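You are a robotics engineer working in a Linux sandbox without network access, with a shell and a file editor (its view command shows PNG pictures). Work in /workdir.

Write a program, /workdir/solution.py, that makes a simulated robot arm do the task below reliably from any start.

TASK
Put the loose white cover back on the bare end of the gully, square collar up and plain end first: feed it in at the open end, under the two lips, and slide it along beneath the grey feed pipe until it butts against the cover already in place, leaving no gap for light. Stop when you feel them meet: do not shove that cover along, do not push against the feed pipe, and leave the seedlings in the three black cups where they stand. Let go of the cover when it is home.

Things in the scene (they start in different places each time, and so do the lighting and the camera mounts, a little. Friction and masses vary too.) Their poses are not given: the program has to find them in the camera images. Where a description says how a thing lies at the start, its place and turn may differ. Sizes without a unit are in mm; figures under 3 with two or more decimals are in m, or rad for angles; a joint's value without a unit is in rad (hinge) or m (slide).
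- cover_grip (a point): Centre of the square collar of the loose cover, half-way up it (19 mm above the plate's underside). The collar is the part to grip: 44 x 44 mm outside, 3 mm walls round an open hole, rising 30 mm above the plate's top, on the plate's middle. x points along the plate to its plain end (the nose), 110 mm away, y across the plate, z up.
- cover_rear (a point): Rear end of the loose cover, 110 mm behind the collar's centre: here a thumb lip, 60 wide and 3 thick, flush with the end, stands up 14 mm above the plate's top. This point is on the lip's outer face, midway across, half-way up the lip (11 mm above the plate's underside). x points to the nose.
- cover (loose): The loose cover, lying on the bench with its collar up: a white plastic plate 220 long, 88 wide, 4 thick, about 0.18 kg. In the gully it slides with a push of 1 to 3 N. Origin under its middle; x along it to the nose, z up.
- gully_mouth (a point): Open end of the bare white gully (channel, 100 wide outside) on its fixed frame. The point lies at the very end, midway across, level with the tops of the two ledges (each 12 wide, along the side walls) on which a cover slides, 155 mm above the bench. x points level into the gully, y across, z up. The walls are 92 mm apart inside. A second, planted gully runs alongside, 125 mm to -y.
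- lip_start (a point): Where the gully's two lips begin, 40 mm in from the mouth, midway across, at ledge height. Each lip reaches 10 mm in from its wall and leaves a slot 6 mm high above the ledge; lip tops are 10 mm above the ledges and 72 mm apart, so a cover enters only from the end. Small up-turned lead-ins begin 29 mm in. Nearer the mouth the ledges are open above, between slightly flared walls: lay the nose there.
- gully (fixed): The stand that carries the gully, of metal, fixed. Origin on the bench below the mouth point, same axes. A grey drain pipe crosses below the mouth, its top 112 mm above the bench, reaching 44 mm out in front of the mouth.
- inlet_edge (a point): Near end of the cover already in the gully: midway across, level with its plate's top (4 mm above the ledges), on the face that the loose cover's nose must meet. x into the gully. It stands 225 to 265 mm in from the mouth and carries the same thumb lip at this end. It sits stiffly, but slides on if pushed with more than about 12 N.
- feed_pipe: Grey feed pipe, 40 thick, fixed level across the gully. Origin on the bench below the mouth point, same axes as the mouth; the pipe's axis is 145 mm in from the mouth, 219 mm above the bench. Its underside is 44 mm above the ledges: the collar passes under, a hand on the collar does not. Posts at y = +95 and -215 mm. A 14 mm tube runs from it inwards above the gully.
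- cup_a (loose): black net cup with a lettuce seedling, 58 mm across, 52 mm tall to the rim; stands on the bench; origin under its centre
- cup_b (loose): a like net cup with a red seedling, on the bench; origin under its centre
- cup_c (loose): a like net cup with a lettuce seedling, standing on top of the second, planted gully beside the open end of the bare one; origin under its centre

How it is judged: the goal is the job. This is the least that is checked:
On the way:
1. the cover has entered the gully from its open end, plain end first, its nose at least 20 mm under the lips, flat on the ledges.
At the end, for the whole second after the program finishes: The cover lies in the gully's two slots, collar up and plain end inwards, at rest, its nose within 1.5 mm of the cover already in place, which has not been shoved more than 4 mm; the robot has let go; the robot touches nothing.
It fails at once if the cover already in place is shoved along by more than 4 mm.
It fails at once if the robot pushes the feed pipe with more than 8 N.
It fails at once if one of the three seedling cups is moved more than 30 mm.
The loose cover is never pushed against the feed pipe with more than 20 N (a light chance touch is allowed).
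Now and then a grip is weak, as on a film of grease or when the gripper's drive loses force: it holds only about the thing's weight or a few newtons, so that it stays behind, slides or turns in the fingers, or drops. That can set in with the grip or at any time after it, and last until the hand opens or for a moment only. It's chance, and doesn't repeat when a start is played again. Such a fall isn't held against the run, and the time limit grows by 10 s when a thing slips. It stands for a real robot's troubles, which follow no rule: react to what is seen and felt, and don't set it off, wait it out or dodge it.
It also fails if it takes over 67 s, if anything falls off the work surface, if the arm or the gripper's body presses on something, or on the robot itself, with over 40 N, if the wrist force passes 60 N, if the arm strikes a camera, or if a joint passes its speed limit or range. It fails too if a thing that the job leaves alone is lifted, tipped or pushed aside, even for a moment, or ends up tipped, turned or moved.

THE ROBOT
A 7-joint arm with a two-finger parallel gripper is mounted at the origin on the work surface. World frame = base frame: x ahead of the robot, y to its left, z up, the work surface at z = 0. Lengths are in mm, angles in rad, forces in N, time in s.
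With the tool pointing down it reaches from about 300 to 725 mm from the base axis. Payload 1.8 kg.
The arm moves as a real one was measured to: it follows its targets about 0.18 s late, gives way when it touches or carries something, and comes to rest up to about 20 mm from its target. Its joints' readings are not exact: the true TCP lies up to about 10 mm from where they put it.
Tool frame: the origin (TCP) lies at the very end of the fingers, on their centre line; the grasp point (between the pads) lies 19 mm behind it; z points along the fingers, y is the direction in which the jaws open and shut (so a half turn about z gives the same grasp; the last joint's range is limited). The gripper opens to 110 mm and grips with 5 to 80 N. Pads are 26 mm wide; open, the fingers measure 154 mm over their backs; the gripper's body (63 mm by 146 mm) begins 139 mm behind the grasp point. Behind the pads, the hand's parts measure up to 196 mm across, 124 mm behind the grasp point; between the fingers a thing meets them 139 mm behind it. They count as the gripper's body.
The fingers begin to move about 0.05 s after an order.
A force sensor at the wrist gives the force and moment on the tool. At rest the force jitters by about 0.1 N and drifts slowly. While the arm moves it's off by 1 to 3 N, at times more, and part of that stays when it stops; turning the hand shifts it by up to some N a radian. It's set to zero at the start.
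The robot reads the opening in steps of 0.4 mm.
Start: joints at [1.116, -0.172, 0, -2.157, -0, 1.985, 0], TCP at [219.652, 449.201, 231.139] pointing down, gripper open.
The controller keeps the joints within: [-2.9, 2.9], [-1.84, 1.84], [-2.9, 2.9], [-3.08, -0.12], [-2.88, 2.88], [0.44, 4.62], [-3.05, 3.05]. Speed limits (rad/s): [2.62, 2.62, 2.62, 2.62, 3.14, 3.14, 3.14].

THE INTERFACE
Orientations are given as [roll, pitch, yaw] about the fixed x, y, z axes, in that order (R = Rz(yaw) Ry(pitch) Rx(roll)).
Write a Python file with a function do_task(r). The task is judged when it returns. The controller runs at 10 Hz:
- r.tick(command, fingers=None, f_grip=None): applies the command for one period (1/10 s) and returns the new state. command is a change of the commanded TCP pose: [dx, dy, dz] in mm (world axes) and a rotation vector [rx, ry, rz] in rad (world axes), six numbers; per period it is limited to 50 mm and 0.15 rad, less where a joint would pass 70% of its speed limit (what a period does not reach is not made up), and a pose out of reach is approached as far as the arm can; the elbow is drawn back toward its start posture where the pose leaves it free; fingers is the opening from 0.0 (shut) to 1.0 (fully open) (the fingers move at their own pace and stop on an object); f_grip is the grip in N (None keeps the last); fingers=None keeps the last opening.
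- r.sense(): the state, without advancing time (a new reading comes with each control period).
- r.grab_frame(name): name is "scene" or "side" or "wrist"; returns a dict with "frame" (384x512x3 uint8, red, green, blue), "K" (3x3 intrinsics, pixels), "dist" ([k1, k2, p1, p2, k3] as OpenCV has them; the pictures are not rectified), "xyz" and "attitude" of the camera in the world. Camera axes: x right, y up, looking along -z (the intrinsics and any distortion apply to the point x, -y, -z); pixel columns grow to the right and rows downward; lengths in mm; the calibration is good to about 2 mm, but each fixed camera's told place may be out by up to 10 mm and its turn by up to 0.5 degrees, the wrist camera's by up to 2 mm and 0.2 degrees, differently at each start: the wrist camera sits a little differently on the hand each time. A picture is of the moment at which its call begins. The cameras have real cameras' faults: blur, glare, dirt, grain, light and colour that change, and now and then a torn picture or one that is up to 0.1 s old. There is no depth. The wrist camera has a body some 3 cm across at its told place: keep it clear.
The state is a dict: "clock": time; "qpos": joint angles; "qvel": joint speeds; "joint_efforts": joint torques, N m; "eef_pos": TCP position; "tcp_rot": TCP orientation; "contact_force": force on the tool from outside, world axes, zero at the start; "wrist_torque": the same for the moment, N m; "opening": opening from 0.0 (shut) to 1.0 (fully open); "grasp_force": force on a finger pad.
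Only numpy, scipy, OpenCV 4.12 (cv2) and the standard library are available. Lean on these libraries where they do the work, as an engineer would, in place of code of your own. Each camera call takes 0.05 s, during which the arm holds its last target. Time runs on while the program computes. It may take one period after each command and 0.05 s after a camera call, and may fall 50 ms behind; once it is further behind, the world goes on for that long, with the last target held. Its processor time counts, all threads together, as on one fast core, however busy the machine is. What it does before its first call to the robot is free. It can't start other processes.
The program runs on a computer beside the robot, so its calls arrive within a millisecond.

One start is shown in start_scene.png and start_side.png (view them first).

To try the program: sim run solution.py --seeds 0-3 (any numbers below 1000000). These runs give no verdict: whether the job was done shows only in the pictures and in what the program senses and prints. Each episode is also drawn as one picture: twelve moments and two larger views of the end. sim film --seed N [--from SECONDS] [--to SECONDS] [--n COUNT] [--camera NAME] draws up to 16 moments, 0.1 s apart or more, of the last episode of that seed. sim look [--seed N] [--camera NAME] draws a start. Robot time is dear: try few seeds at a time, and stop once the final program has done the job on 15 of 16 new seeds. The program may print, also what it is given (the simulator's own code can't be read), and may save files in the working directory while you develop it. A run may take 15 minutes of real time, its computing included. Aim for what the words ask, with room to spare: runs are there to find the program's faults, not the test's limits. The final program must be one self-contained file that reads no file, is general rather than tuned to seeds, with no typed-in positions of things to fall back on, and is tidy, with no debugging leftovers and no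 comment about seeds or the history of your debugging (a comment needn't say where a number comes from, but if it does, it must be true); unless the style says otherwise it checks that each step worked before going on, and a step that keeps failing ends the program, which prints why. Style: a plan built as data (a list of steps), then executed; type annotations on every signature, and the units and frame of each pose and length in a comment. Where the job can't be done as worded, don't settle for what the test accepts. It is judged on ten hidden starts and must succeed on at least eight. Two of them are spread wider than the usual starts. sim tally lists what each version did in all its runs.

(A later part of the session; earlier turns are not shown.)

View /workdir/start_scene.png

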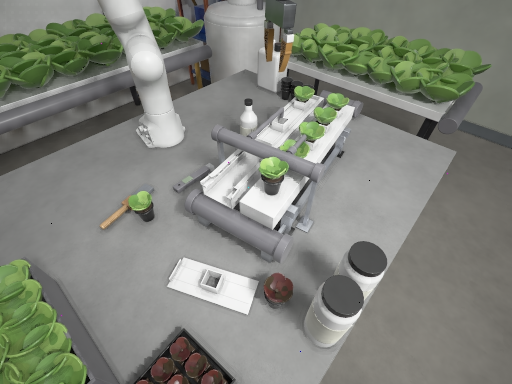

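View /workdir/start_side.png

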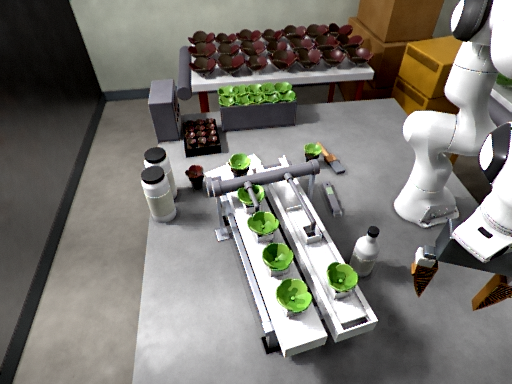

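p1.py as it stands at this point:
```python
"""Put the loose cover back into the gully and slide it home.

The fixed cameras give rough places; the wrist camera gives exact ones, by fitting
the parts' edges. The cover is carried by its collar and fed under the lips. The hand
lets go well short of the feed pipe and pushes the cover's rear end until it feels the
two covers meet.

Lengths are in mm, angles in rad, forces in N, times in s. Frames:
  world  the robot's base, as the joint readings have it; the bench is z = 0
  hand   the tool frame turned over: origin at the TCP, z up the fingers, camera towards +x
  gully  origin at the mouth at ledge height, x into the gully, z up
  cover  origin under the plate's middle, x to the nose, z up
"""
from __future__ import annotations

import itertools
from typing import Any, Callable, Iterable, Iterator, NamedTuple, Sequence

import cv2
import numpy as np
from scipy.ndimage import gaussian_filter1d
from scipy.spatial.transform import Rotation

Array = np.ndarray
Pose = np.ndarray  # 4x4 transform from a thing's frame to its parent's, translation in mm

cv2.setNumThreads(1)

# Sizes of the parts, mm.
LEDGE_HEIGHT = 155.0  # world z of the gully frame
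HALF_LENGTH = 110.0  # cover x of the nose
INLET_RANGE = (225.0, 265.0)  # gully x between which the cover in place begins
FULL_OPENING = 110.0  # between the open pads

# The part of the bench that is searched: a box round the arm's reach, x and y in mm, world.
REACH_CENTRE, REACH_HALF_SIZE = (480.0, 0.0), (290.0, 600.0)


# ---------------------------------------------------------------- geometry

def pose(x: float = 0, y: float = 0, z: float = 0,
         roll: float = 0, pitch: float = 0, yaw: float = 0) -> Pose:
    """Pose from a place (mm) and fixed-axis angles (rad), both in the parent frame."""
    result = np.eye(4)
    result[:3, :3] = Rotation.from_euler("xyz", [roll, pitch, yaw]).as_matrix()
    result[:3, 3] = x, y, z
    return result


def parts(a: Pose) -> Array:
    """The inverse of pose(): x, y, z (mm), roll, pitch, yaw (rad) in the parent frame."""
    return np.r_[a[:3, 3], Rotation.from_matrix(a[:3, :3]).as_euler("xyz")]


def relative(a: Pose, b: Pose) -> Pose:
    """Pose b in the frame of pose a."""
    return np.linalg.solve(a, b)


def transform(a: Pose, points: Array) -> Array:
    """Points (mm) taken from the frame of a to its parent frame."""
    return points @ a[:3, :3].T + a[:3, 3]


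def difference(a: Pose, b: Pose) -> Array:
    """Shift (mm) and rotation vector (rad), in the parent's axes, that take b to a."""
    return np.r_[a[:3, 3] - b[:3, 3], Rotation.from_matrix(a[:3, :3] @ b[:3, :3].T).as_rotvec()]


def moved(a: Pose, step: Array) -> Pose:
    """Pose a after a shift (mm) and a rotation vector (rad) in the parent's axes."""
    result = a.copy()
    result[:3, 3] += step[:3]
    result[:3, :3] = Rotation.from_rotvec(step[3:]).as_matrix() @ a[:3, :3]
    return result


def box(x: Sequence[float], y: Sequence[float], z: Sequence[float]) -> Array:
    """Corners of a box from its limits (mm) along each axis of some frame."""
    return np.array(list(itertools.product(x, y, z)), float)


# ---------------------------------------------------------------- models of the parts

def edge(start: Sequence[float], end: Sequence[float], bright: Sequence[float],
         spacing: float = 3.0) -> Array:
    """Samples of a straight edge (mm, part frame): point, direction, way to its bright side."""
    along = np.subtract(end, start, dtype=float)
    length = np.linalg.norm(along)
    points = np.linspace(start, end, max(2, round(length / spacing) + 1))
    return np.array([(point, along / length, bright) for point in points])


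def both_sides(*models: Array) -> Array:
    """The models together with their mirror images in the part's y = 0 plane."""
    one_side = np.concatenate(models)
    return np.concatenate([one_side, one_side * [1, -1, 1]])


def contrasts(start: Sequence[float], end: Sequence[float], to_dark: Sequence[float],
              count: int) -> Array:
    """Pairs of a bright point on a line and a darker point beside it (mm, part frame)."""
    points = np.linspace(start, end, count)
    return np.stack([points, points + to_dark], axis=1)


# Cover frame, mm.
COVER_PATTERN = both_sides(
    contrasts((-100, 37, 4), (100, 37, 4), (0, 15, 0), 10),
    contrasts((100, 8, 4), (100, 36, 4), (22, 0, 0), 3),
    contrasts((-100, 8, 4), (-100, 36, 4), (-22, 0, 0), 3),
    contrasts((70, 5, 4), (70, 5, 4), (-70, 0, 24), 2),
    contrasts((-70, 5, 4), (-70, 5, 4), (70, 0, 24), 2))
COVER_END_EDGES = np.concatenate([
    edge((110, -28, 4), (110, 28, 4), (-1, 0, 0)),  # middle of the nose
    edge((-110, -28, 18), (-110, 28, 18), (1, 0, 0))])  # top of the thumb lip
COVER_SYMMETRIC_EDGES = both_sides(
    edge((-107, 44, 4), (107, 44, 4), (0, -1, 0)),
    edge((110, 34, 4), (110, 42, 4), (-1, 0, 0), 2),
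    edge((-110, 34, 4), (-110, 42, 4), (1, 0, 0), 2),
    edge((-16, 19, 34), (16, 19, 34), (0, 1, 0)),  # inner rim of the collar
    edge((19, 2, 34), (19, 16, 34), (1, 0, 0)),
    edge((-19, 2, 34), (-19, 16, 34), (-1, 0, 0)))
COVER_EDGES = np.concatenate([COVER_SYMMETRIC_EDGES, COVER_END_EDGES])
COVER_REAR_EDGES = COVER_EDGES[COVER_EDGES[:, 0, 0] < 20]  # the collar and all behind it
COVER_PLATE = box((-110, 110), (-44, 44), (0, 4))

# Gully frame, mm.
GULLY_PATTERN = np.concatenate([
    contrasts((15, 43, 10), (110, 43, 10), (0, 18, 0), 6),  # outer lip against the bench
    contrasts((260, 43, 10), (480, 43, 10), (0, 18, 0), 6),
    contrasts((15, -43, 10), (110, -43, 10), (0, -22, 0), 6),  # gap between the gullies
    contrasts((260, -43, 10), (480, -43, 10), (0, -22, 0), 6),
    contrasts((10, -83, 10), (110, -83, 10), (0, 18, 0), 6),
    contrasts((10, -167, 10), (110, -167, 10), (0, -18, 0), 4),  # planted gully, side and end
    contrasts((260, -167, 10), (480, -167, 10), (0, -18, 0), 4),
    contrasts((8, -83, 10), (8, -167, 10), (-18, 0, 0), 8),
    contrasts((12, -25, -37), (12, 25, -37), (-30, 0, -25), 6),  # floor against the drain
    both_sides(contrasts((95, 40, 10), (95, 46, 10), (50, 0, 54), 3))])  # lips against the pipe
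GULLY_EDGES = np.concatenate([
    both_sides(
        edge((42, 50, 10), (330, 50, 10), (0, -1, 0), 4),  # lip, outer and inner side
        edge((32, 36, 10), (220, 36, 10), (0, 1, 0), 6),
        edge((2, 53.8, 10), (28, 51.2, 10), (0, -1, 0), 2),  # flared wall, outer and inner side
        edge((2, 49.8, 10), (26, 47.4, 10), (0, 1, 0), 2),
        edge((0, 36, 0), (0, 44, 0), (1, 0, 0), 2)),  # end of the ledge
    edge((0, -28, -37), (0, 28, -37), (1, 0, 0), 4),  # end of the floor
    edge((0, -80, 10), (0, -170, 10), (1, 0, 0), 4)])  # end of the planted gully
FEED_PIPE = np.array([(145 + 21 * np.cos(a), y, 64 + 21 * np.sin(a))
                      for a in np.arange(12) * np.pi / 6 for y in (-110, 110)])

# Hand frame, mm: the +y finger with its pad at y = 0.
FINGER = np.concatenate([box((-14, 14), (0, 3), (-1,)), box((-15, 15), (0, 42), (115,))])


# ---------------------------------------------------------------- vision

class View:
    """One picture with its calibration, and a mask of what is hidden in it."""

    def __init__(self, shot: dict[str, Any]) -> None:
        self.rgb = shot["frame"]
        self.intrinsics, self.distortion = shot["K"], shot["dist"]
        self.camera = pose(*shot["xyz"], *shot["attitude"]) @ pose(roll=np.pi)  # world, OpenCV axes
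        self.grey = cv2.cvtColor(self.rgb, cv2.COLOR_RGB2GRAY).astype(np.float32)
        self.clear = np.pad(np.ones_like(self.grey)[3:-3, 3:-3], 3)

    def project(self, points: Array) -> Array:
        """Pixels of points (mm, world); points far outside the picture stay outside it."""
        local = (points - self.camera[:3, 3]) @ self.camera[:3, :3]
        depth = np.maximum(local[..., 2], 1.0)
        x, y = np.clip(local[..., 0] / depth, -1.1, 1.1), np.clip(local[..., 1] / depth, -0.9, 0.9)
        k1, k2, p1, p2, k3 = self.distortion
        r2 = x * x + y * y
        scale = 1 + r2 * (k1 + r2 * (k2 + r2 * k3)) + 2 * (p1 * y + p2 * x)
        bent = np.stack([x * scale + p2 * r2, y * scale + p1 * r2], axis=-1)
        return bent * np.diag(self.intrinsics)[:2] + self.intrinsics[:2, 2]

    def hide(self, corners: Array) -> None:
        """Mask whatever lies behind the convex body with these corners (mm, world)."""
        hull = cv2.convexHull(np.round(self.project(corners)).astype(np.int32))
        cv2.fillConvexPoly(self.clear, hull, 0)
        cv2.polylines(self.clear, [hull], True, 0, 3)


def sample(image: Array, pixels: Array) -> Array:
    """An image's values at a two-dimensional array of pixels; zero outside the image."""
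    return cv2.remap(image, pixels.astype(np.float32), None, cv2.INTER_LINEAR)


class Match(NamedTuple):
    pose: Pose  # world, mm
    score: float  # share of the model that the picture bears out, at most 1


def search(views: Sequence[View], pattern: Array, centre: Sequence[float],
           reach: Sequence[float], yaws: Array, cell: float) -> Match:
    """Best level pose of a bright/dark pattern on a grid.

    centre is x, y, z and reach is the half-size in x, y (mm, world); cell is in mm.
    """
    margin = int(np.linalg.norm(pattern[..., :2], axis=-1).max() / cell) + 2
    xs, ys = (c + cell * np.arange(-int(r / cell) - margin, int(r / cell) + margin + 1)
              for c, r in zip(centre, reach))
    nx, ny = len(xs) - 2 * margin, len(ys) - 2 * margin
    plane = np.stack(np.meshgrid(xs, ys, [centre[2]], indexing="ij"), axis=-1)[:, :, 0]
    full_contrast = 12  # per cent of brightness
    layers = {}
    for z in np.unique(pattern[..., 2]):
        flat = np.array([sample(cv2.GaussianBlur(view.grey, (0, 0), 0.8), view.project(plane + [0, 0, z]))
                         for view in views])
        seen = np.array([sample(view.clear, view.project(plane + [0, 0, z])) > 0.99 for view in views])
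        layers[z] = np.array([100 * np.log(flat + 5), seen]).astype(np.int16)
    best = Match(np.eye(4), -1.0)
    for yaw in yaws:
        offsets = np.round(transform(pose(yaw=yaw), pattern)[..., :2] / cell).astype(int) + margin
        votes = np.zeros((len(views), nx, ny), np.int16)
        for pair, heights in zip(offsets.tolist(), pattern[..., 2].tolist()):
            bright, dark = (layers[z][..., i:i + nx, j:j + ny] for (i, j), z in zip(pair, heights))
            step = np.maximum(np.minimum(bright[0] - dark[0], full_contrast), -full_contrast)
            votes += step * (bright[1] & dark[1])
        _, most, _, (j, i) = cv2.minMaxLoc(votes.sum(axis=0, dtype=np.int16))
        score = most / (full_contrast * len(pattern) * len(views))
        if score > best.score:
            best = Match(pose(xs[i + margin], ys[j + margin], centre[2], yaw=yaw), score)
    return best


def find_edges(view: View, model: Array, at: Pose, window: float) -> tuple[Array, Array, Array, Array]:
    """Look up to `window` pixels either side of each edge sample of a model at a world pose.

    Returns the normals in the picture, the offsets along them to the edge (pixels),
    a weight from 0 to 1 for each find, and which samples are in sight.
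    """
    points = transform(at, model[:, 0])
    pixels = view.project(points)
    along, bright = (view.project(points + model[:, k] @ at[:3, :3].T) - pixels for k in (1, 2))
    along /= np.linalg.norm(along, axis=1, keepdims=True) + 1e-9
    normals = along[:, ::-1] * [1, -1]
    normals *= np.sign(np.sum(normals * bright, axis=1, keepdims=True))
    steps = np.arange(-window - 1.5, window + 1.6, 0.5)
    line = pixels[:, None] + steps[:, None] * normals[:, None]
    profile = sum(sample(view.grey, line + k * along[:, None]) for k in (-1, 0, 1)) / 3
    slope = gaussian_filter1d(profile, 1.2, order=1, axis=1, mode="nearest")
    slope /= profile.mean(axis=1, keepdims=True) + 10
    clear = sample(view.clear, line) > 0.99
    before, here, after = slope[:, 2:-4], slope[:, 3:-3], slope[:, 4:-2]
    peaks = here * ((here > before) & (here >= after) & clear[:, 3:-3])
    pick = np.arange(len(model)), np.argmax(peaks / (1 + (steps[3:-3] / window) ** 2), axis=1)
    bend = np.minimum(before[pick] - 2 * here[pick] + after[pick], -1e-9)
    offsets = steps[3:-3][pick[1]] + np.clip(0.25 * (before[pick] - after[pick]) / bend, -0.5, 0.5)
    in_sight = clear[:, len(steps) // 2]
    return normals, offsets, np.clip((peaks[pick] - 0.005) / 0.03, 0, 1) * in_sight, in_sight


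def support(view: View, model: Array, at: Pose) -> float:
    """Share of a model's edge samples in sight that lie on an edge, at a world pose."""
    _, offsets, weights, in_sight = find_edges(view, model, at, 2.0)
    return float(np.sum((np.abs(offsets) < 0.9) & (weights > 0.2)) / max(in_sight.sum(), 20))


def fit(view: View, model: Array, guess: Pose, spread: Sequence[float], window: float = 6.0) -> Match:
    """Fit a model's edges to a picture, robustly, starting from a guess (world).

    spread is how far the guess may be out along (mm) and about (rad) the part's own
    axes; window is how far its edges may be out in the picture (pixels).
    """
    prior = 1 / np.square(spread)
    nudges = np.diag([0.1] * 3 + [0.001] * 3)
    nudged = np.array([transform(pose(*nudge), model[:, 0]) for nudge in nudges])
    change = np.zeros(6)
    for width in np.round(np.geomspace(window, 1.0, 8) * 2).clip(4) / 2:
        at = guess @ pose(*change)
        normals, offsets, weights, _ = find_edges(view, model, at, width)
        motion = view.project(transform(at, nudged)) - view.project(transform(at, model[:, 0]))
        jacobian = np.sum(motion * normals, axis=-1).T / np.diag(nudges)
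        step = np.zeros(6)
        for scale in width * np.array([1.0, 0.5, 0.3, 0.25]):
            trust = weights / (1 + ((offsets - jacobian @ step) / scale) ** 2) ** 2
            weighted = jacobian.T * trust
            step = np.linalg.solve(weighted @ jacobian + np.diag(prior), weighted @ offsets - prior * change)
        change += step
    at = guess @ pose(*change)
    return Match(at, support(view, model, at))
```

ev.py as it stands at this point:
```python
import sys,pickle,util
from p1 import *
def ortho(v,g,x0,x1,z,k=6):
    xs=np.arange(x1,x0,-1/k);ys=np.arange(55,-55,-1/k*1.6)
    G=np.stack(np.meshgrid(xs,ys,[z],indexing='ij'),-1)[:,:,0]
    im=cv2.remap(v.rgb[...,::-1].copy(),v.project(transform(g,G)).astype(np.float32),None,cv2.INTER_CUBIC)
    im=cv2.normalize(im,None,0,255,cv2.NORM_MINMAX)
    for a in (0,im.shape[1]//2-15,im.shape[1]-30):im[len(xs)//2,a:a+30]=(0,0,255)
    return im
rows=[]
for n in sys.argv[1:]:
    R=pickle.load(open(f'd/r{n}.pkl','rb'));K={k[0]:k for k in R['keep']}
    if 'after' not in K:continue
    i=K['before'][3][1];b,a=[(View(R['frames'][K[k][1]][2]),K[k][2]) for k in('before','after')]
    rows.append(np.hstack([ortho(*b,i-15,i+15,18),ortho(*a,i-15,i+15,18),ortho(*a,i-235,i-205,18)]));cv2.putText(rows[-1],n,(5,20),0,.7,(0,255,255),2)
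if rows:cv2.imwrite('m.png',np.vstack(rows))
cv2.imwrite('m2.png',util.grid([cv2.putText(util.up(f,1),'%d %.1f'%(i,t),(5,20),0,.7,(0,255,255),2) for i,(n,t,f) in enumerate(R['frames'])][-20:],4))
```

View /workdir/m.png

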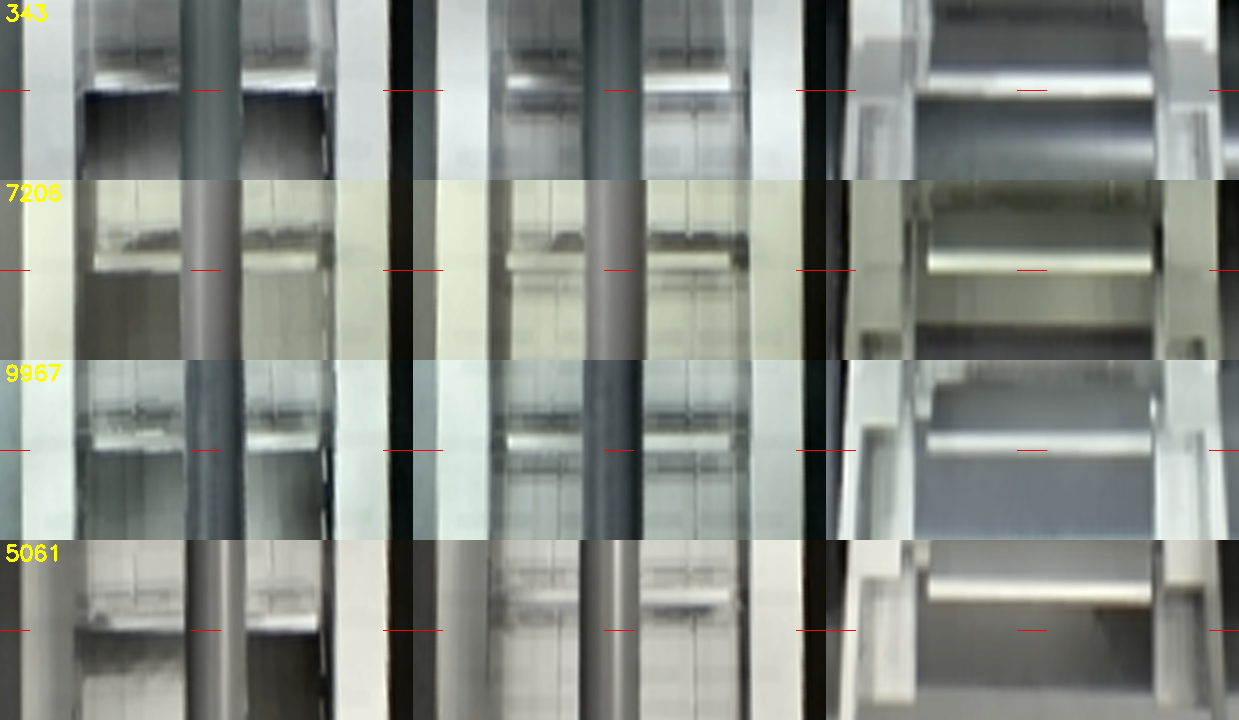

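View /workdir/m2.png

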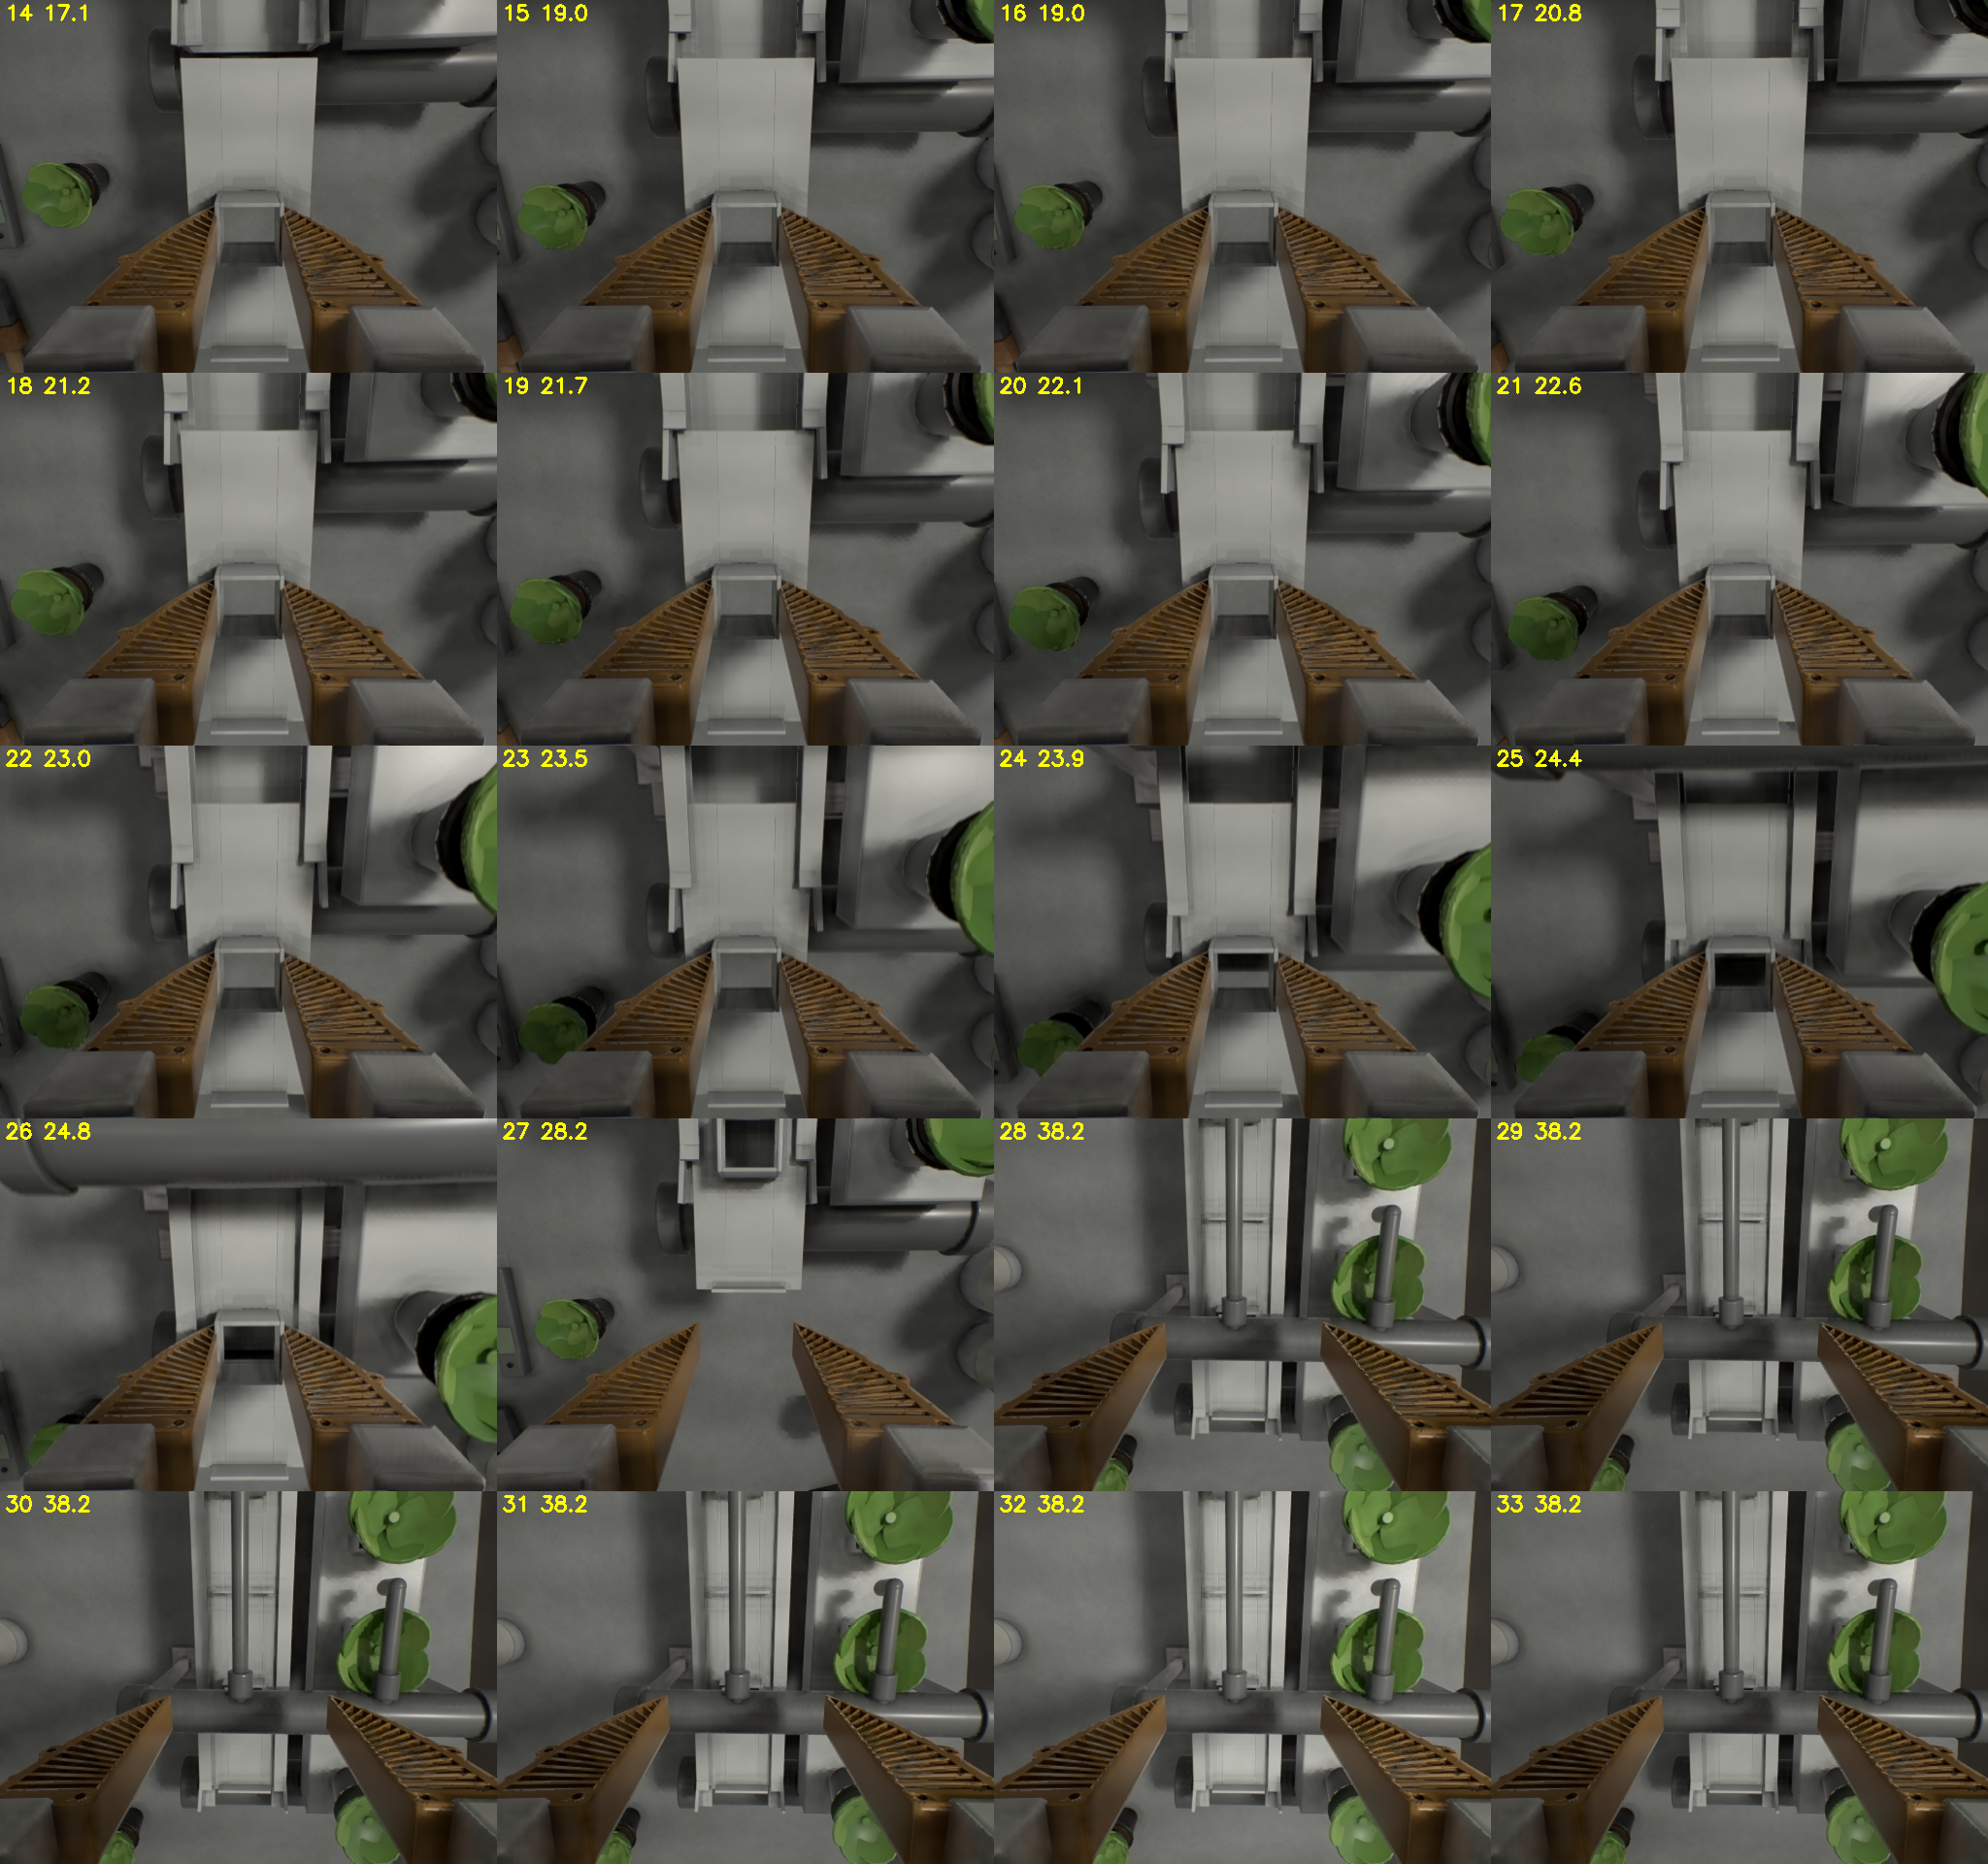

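```bash
cd /workdir; python3 - <<'E'
def sub(fn,*prs):
    s=open(fn).read()
    for a,b in prs:
        assert s.count(a)==1,a
        s=s.replace(a,b)
    open(fn,'w').write(s)
sub('p1.py',
("COVER_PLATE =","COVER_CROSS_EDGES = COVER_EDGES[COVER_EDGES[:, 1, 0] == 0]  # those that run across the plate\nCOVER_PLATE ="),
("(0, 28, -37), (1, 0, 0), 4)","(0, 28, -37), (1, 0, 0), 2)"),
("def find_edges(",'''def pipe_outline(view: View, gully: Pose) -> Array:
    """Edge samples (mm, gully frame) of the feed pipe's two sides as this camera sees them."""
    axis, radius = np.array([145.0, 0.0, 64.0]), 20.0
    x, _, z = relative(gully, view.camera)[:3, 3] - axis
    angles = np.arctan2(z, x) + np.array([-1, 1]) * np.arccos(radius / np.hypot(x, z))
    normals = np.c_[np.cos(angles), [0, 0], np.sin(angles)]
    return np.concatenate([edge(axis + radius * n - [0, 50, 0], axis + radius * n + [0, 50, 0], n)
                           for n in normals])


def find_edges('''))
s=open('p1.py').read()
s+='''

def fit_gully(view: View, guess: Pose) -> Match:
    """Fit the gully and its feed pipe to a picture from above, from a rough world pose."""
    rough = search([view], GULLY_PATTERN, guess[:3, 3], (40, 40),
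                   parts(guess)[5] + np.arange(-0.15, 0.16, 0.02), 3).pose
    model = np.concatenate([GULLY_EDGES, pipe_outline(view, rough)])
    return max((fit(view, model, rough @ pose(x), (10, 10, 6, 0.01, 0.01, 0.05), 8) for x in (-6, 0, 6)),
               key=lambda match: match.score)


def thumb_lip_place(view: View, gully: Pose, low: float, high: float) -> float:
    """Gully x (mm), between low and high, at which a thumb lip's bright top begins."""
    xs = np.arange(low, high, 0.25)
    ys = np.r_[-28:-12, 13:29]  # either side of the tube above the gully
    grid = np.stack(np.meshgrid(xs, ys, [18.0]), axis=-1)[:, :, 0]
    strip = sample(view.grey, view.project(transform(gully, grid)))
    rise = gaussian_filter1d(strip, 3, order=1, mode="nearest")
    return float(xs[np.argmax(np.median(rise, axis=0))])
'''
a=s.index("FEED_PIPE =");b=s.index("\n# Hand frame, mm: the +y")
s=s[:a]+s[b:]
open('p1.py','w').write(s)
E
cat > t2.py <<'E'
from p1 import *
import pickle,re,sys
np.set_printoptions(precision=3,suppress=True,linewidth=200)
for n in sys.argv[1:]:
    R=pickle.load(open(f'd/r{n}.pkl','rb'));print(n)
    for k in R['keep']:
        v=View(R['frames'][k[1]][2]);m=fit_gully(v,pose(*k[2][:2,3],157,yaw=parts(k[2])[5]))
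        if k[0]=='before':i=thumb_lip_place(v,m.pose,221,269);print(' ',parts(m.pose),round(m.score,2),i)
        else:print(' ',parts(m.pose),round(m.score,2),thumb_lip_place(v,m.pose,i-2,i+6),thumb_lip_place(v,m.pose,i-227,i-214)+220)
    ts=[float(l.split()[0]) for l in R['trace'] if ' slip ' in l]
    if not ts:continue
    held=pose(*map(float,re.findall(r'\[(.*?)\]',[l for l in R['trace'] if l.startswith('## held')][-1])[0].split()))
    for dx,dz in [(0,0),(5,0),(10,0),(0,6)]:
      out=[]
      for nm,t,f in R['frames']:
        if min(abs(t-np.array(ts)))>.011:continue
        s=[s for s in R['states'] if s['clock']==t][0];hand=pose(*s['eef_pos'],*s['tcp_rot'])@pose(roll=np.pi);v=View(f)
        for side in(1,-1):v.hide(transform(hand,(FINGER+[0,21,0])*[1,side,1]))
        g=hand@held@pose(dx,0,dz)
        c=[fit(v,COVER_EDGES,g@pose(x),(5,.5,4,.002,.01,.005),8).pose for x in (0,-8)]
        b=max(c,key=lambda p:support(v,COVER_CROSS_EDGES,p));d=parts(relative(g,b))
        out.append('%.1f,%.1f(%.2f>%.2f)'%(d[0],d[2],support(v,COVER_CROSS_EDGES,g),support(v,COVER_CROSS_EDGES,b)))
      print('  ',dx,dz,*out)
E
python3 t2.py 107 343 7206 9967 5061
```

```text
107
  [547.543  51.89  161.833  -0.008   0.008   1.723] 0.8 237.75
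  [547.439  51.185 165.167  -0.004   0.022   1.723] 0.66 238.5 240.5
343
  [599.034  33.117 163.143  -0.013   0.005   1.448] 0.81 255.5
  [599.284  33.721 162.859  -0.011   0.005   1.447] 0.81 256.0 255.5
   0 0 0.1,0.0(1.00>1.00) 0.2,0.1(1.00>1.00) 0.1,0.0(0.99>0.97) 0.0,0.0(0.94>0.94) 0.1,0.1(0.93>0.93) -1.5,-0.0(0.01>0.93) 0.1,0.0(0.93>0.93) 0.2,0.0(0.93>0.93) 0.2,0.1(0.93>0.93) -0.9,-1.5(0.71>0.91)
   5 0 -4.9,0.0(0.03>1.00) -4.8,0.1(0.03>1.00) -4.9,0.0(0.00>0.97) -5.0,0.0(0.01>0.94) -4.9,0.1(0.00>0.93) -6.5,-0.0(0.00>0.93) -4.9,0.0(0.04>0.93) -4.8,0.0(0.00>0.93) -4.8,0.1(0.00>0.93) -5.9,-1.5(0.00>0.91)
   10 0 -9.9,0.0(0.00>1.00) -9.8,0.1(0.00>1.00) -10.0,0.0(0.03>0.97) -10.0,0.0(0.01>0.94) -9.9,0.1(0.01>0.93) -11.5,-0.0(0.01>0.93) -9.9,0.0(0.01>0.93) -9.8,0.0(0.00>0.93) -9.8,0.1(0.01>0.93) -10.9,-1.5(0.01>0.91)
   0 6 0.1,-5.9(0.20>1.00) 0.2,-5.9(0.25>1.00) 0.1,-6.0(0.12>0.97) 0.0,-5.9(0.10>0.94) 0.1,-5.9(0.10>0.93) -1.5,-6.0(0.00>0.93) 0.1,-6.0(0.13>0.93) 0.2,-5.9(0.17>0.93) 0.2,-5.9(0.18>0.93) -0.9,-7.4(0.10>0.82)
7206
  [603.478  33.616 161.778  -0.012  -0.001   1.416] 0.76 264.75
  [604.138  35.028 162.334  -0.012   0.004   1.415] 0.73 269.25 260.75
  [604.161  35.472 163.157  -0.013   0.007   1.415] 0.74 269.0 263.5
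   0 0 0.3,0.0(0.59>0.94) 0.4,0.2(0.53>0.94) 0.2,0.0(0.84>0.95) -0.7,0.1(0.33>0.88) 0.3,0.2(0.89>0.89) 0.2,0.1(0.85>0.85) 0.1,0.2(0.75>0.75) 0.0,0.1(0.66>0.65) -0.1,0.0(0.57>0.57) -0.1,-0.0(0.84>0.81)
   5 0 -4.7,0.1(0.01>0.94) -4.6,0.2(0.00>0.94) -4.8,0.0(0.01>0.95) -5.7,0.1(0.01>0.88) -4.7,0.2(0.01>0.89) -4.8,0.1(0.00>0.85) -4.9,0.2(0.00>0.75) -5.0,0.1(0.00>0.65) -5.1,0.0(0.00>0.57) -5.1,-0.0(0.00>0.81)
   10 0 -9.7,0.0(0.00>0.94) -9.6,0.2(0.05>0.94) -9.8,0.0(0.01>0.95) -10.7,0.1(0.00>0.88) -9.7,0.2(0.01>0.89) -9.8,0.1(0.01>0.85) -9.9,0.2(0.01>0.75) -10.0,0.1(0.01>0.65) -10.1,0.0(0.00>0.57) -10.1,-0.0(0.01>0.81)
   0 6 0.3,-5.9(0.23>0.94) 0.4,-5.8(0.33>0.94) 0.2,-5.9(0.25>0.95) -0.7,-5.9(0.00>0.88) 0.3,-5.8(0.18>0.89) 0.2,-5.8(0.10>0.85) 0.1,-5.8(0.00>0.75) 0.0,-5.8(0.00>0.65) -0.1,-5.9(0.00>0.57) -0.1,-6.0(0.03>0.81)
9967
  [588.787  26.128 161.025  -0.017   0.008   1.418] 0.77 248.75
  [589.244  26.727 160.685  -0.017   0.008   1.418] 0.7 248.5 249.5
   0 0 0.0,-0.1(0.85>0.85) 0.1,0.0(0.82>0.84) 0.1,-0.0(0.84>0.84) 0.1,-0.0(0.76>0.76) 0.2,0.1(0.75>0.75) 0.2,0.1(0.75>0.75) 0.2,0.2(0.75>0.76) 0.2,0.1(0.91>0.90) 0.1,-0.0(0.87>0.85) -1.8,-2.9(0.67>0.85)
   5 0 -5.0,-0.1(0.04>0.85) -4.9,0.0(0.00>0.84) -4.9,-0.0(0.03>0.84) -4.9,0.0(0.01>0.76) -4.8,0.1(0.00>0.75) -4.8,0.2(0.00>0.75) -4.8,0.2(0.01>0.76) -4.8,0.1(0.01>0.90) -4.9,0.0(0.00>0.85) -6.8,-2.9(0.00>0.85)
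   10 0 -10.0,-0.1(0.01>0.85) -9.9,0.0(0.00>0.84) -9.9,-0.0(0.01>0.84) -9.9,0.0(0.00>0.76) -9.8,0.1(0.00>0.75) -9.8,0.2(0.00>0.75) -9.8,0.2(0.00>0.76) -9.8,0.1(0.00>0.90) -9.9,0.0(0.00>0.85) -11.8,-2.9(0.01>0.85)
   0 6 0.0,-6.1(0.00>0.85) 0.1,-6.0(0.20>0.84) 0.1,-6.0(0.15>0.84) 0.1,-6.0(0.10>0.76) 0.2,-5.9(0.13>0.75) 0.2,-5.8(0.11>0.75) 0.2,-5.8(0.13>0.76) 0.2,-5.9(0.11>0.90) 0.1,-5.9(0.05>0.85) -1.8,-8.9(0.06>0.85)
5061
  [598.05   19.295 162.654  -0.008   0.003   1.421] 0.69 250.0
  [597.396  13.323 161.32   -0.003  -0.      1.42 ] 0.61 248.0 255.25
   0 0 0.0,-0.1(0.90>0.89) 0.2,0.0(0.90>0.99) 0.2,-0.0(0.85>0.94) -1.6,-0.0(0.05>0.89) -1.7,0.1(0.01>0.90) 0.2,-0.0(0.84>0.90) 0.2,-0.1(0.89>0.90) 0.2,0.1(0.85>0.84) 0.1,-0.2(0.82>0.84) -3.0,-5.6(0.54>0.89)
   5 0 -4.9,-0.1(0.00>0.89) -4.8,0.0(0.00>0.99) -4.8,-0.0(0.01>0.94) -6.6,-0.0(0.00>0.89) -6.7,0.1(0.00>0.90) -4.8,-0.0(0.00>0.90) -4.8,-0.1(0.00>0.90) -4.8,0.1(0.08>0.84) -4.9,-0.2(0.06>0.84) -8.0,-5.7(0.00>0.90)
   10 0 -10.0,-0.1(0.00>0.89) -9.8,0.0(0.03>0.99) -9.8,-0.0(0.00>0.93) -11.6,-0.0(0.15>0.89) -11.7,0.1(0.12>0.90) -9.8,-0.0(0.00>0.90) -9.8,-0.1(0.00>0.90) -9.8,0.1(0.05>0.84) -9.9,-0.2(0.03>0.84) -13.0,-5.6(0.00>0.90)
   0 6 0.1,-6.1(0.01>0.88) 0.2,-5.9(0.23>0.99) 0.2,-6.0(0.07>0.94) -1.6,-6.0(0.07>0.89) -1.7,-5.9(0.01>0.90) 0.2,-6.0(0.10>0.90) 0.2,-6.0(0.11>0.90) 0.2,-5.9(0.23>0.84) -0.4,-4.0(0.23>0.86) -3.7,-8.8(0.00>0.85)
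```

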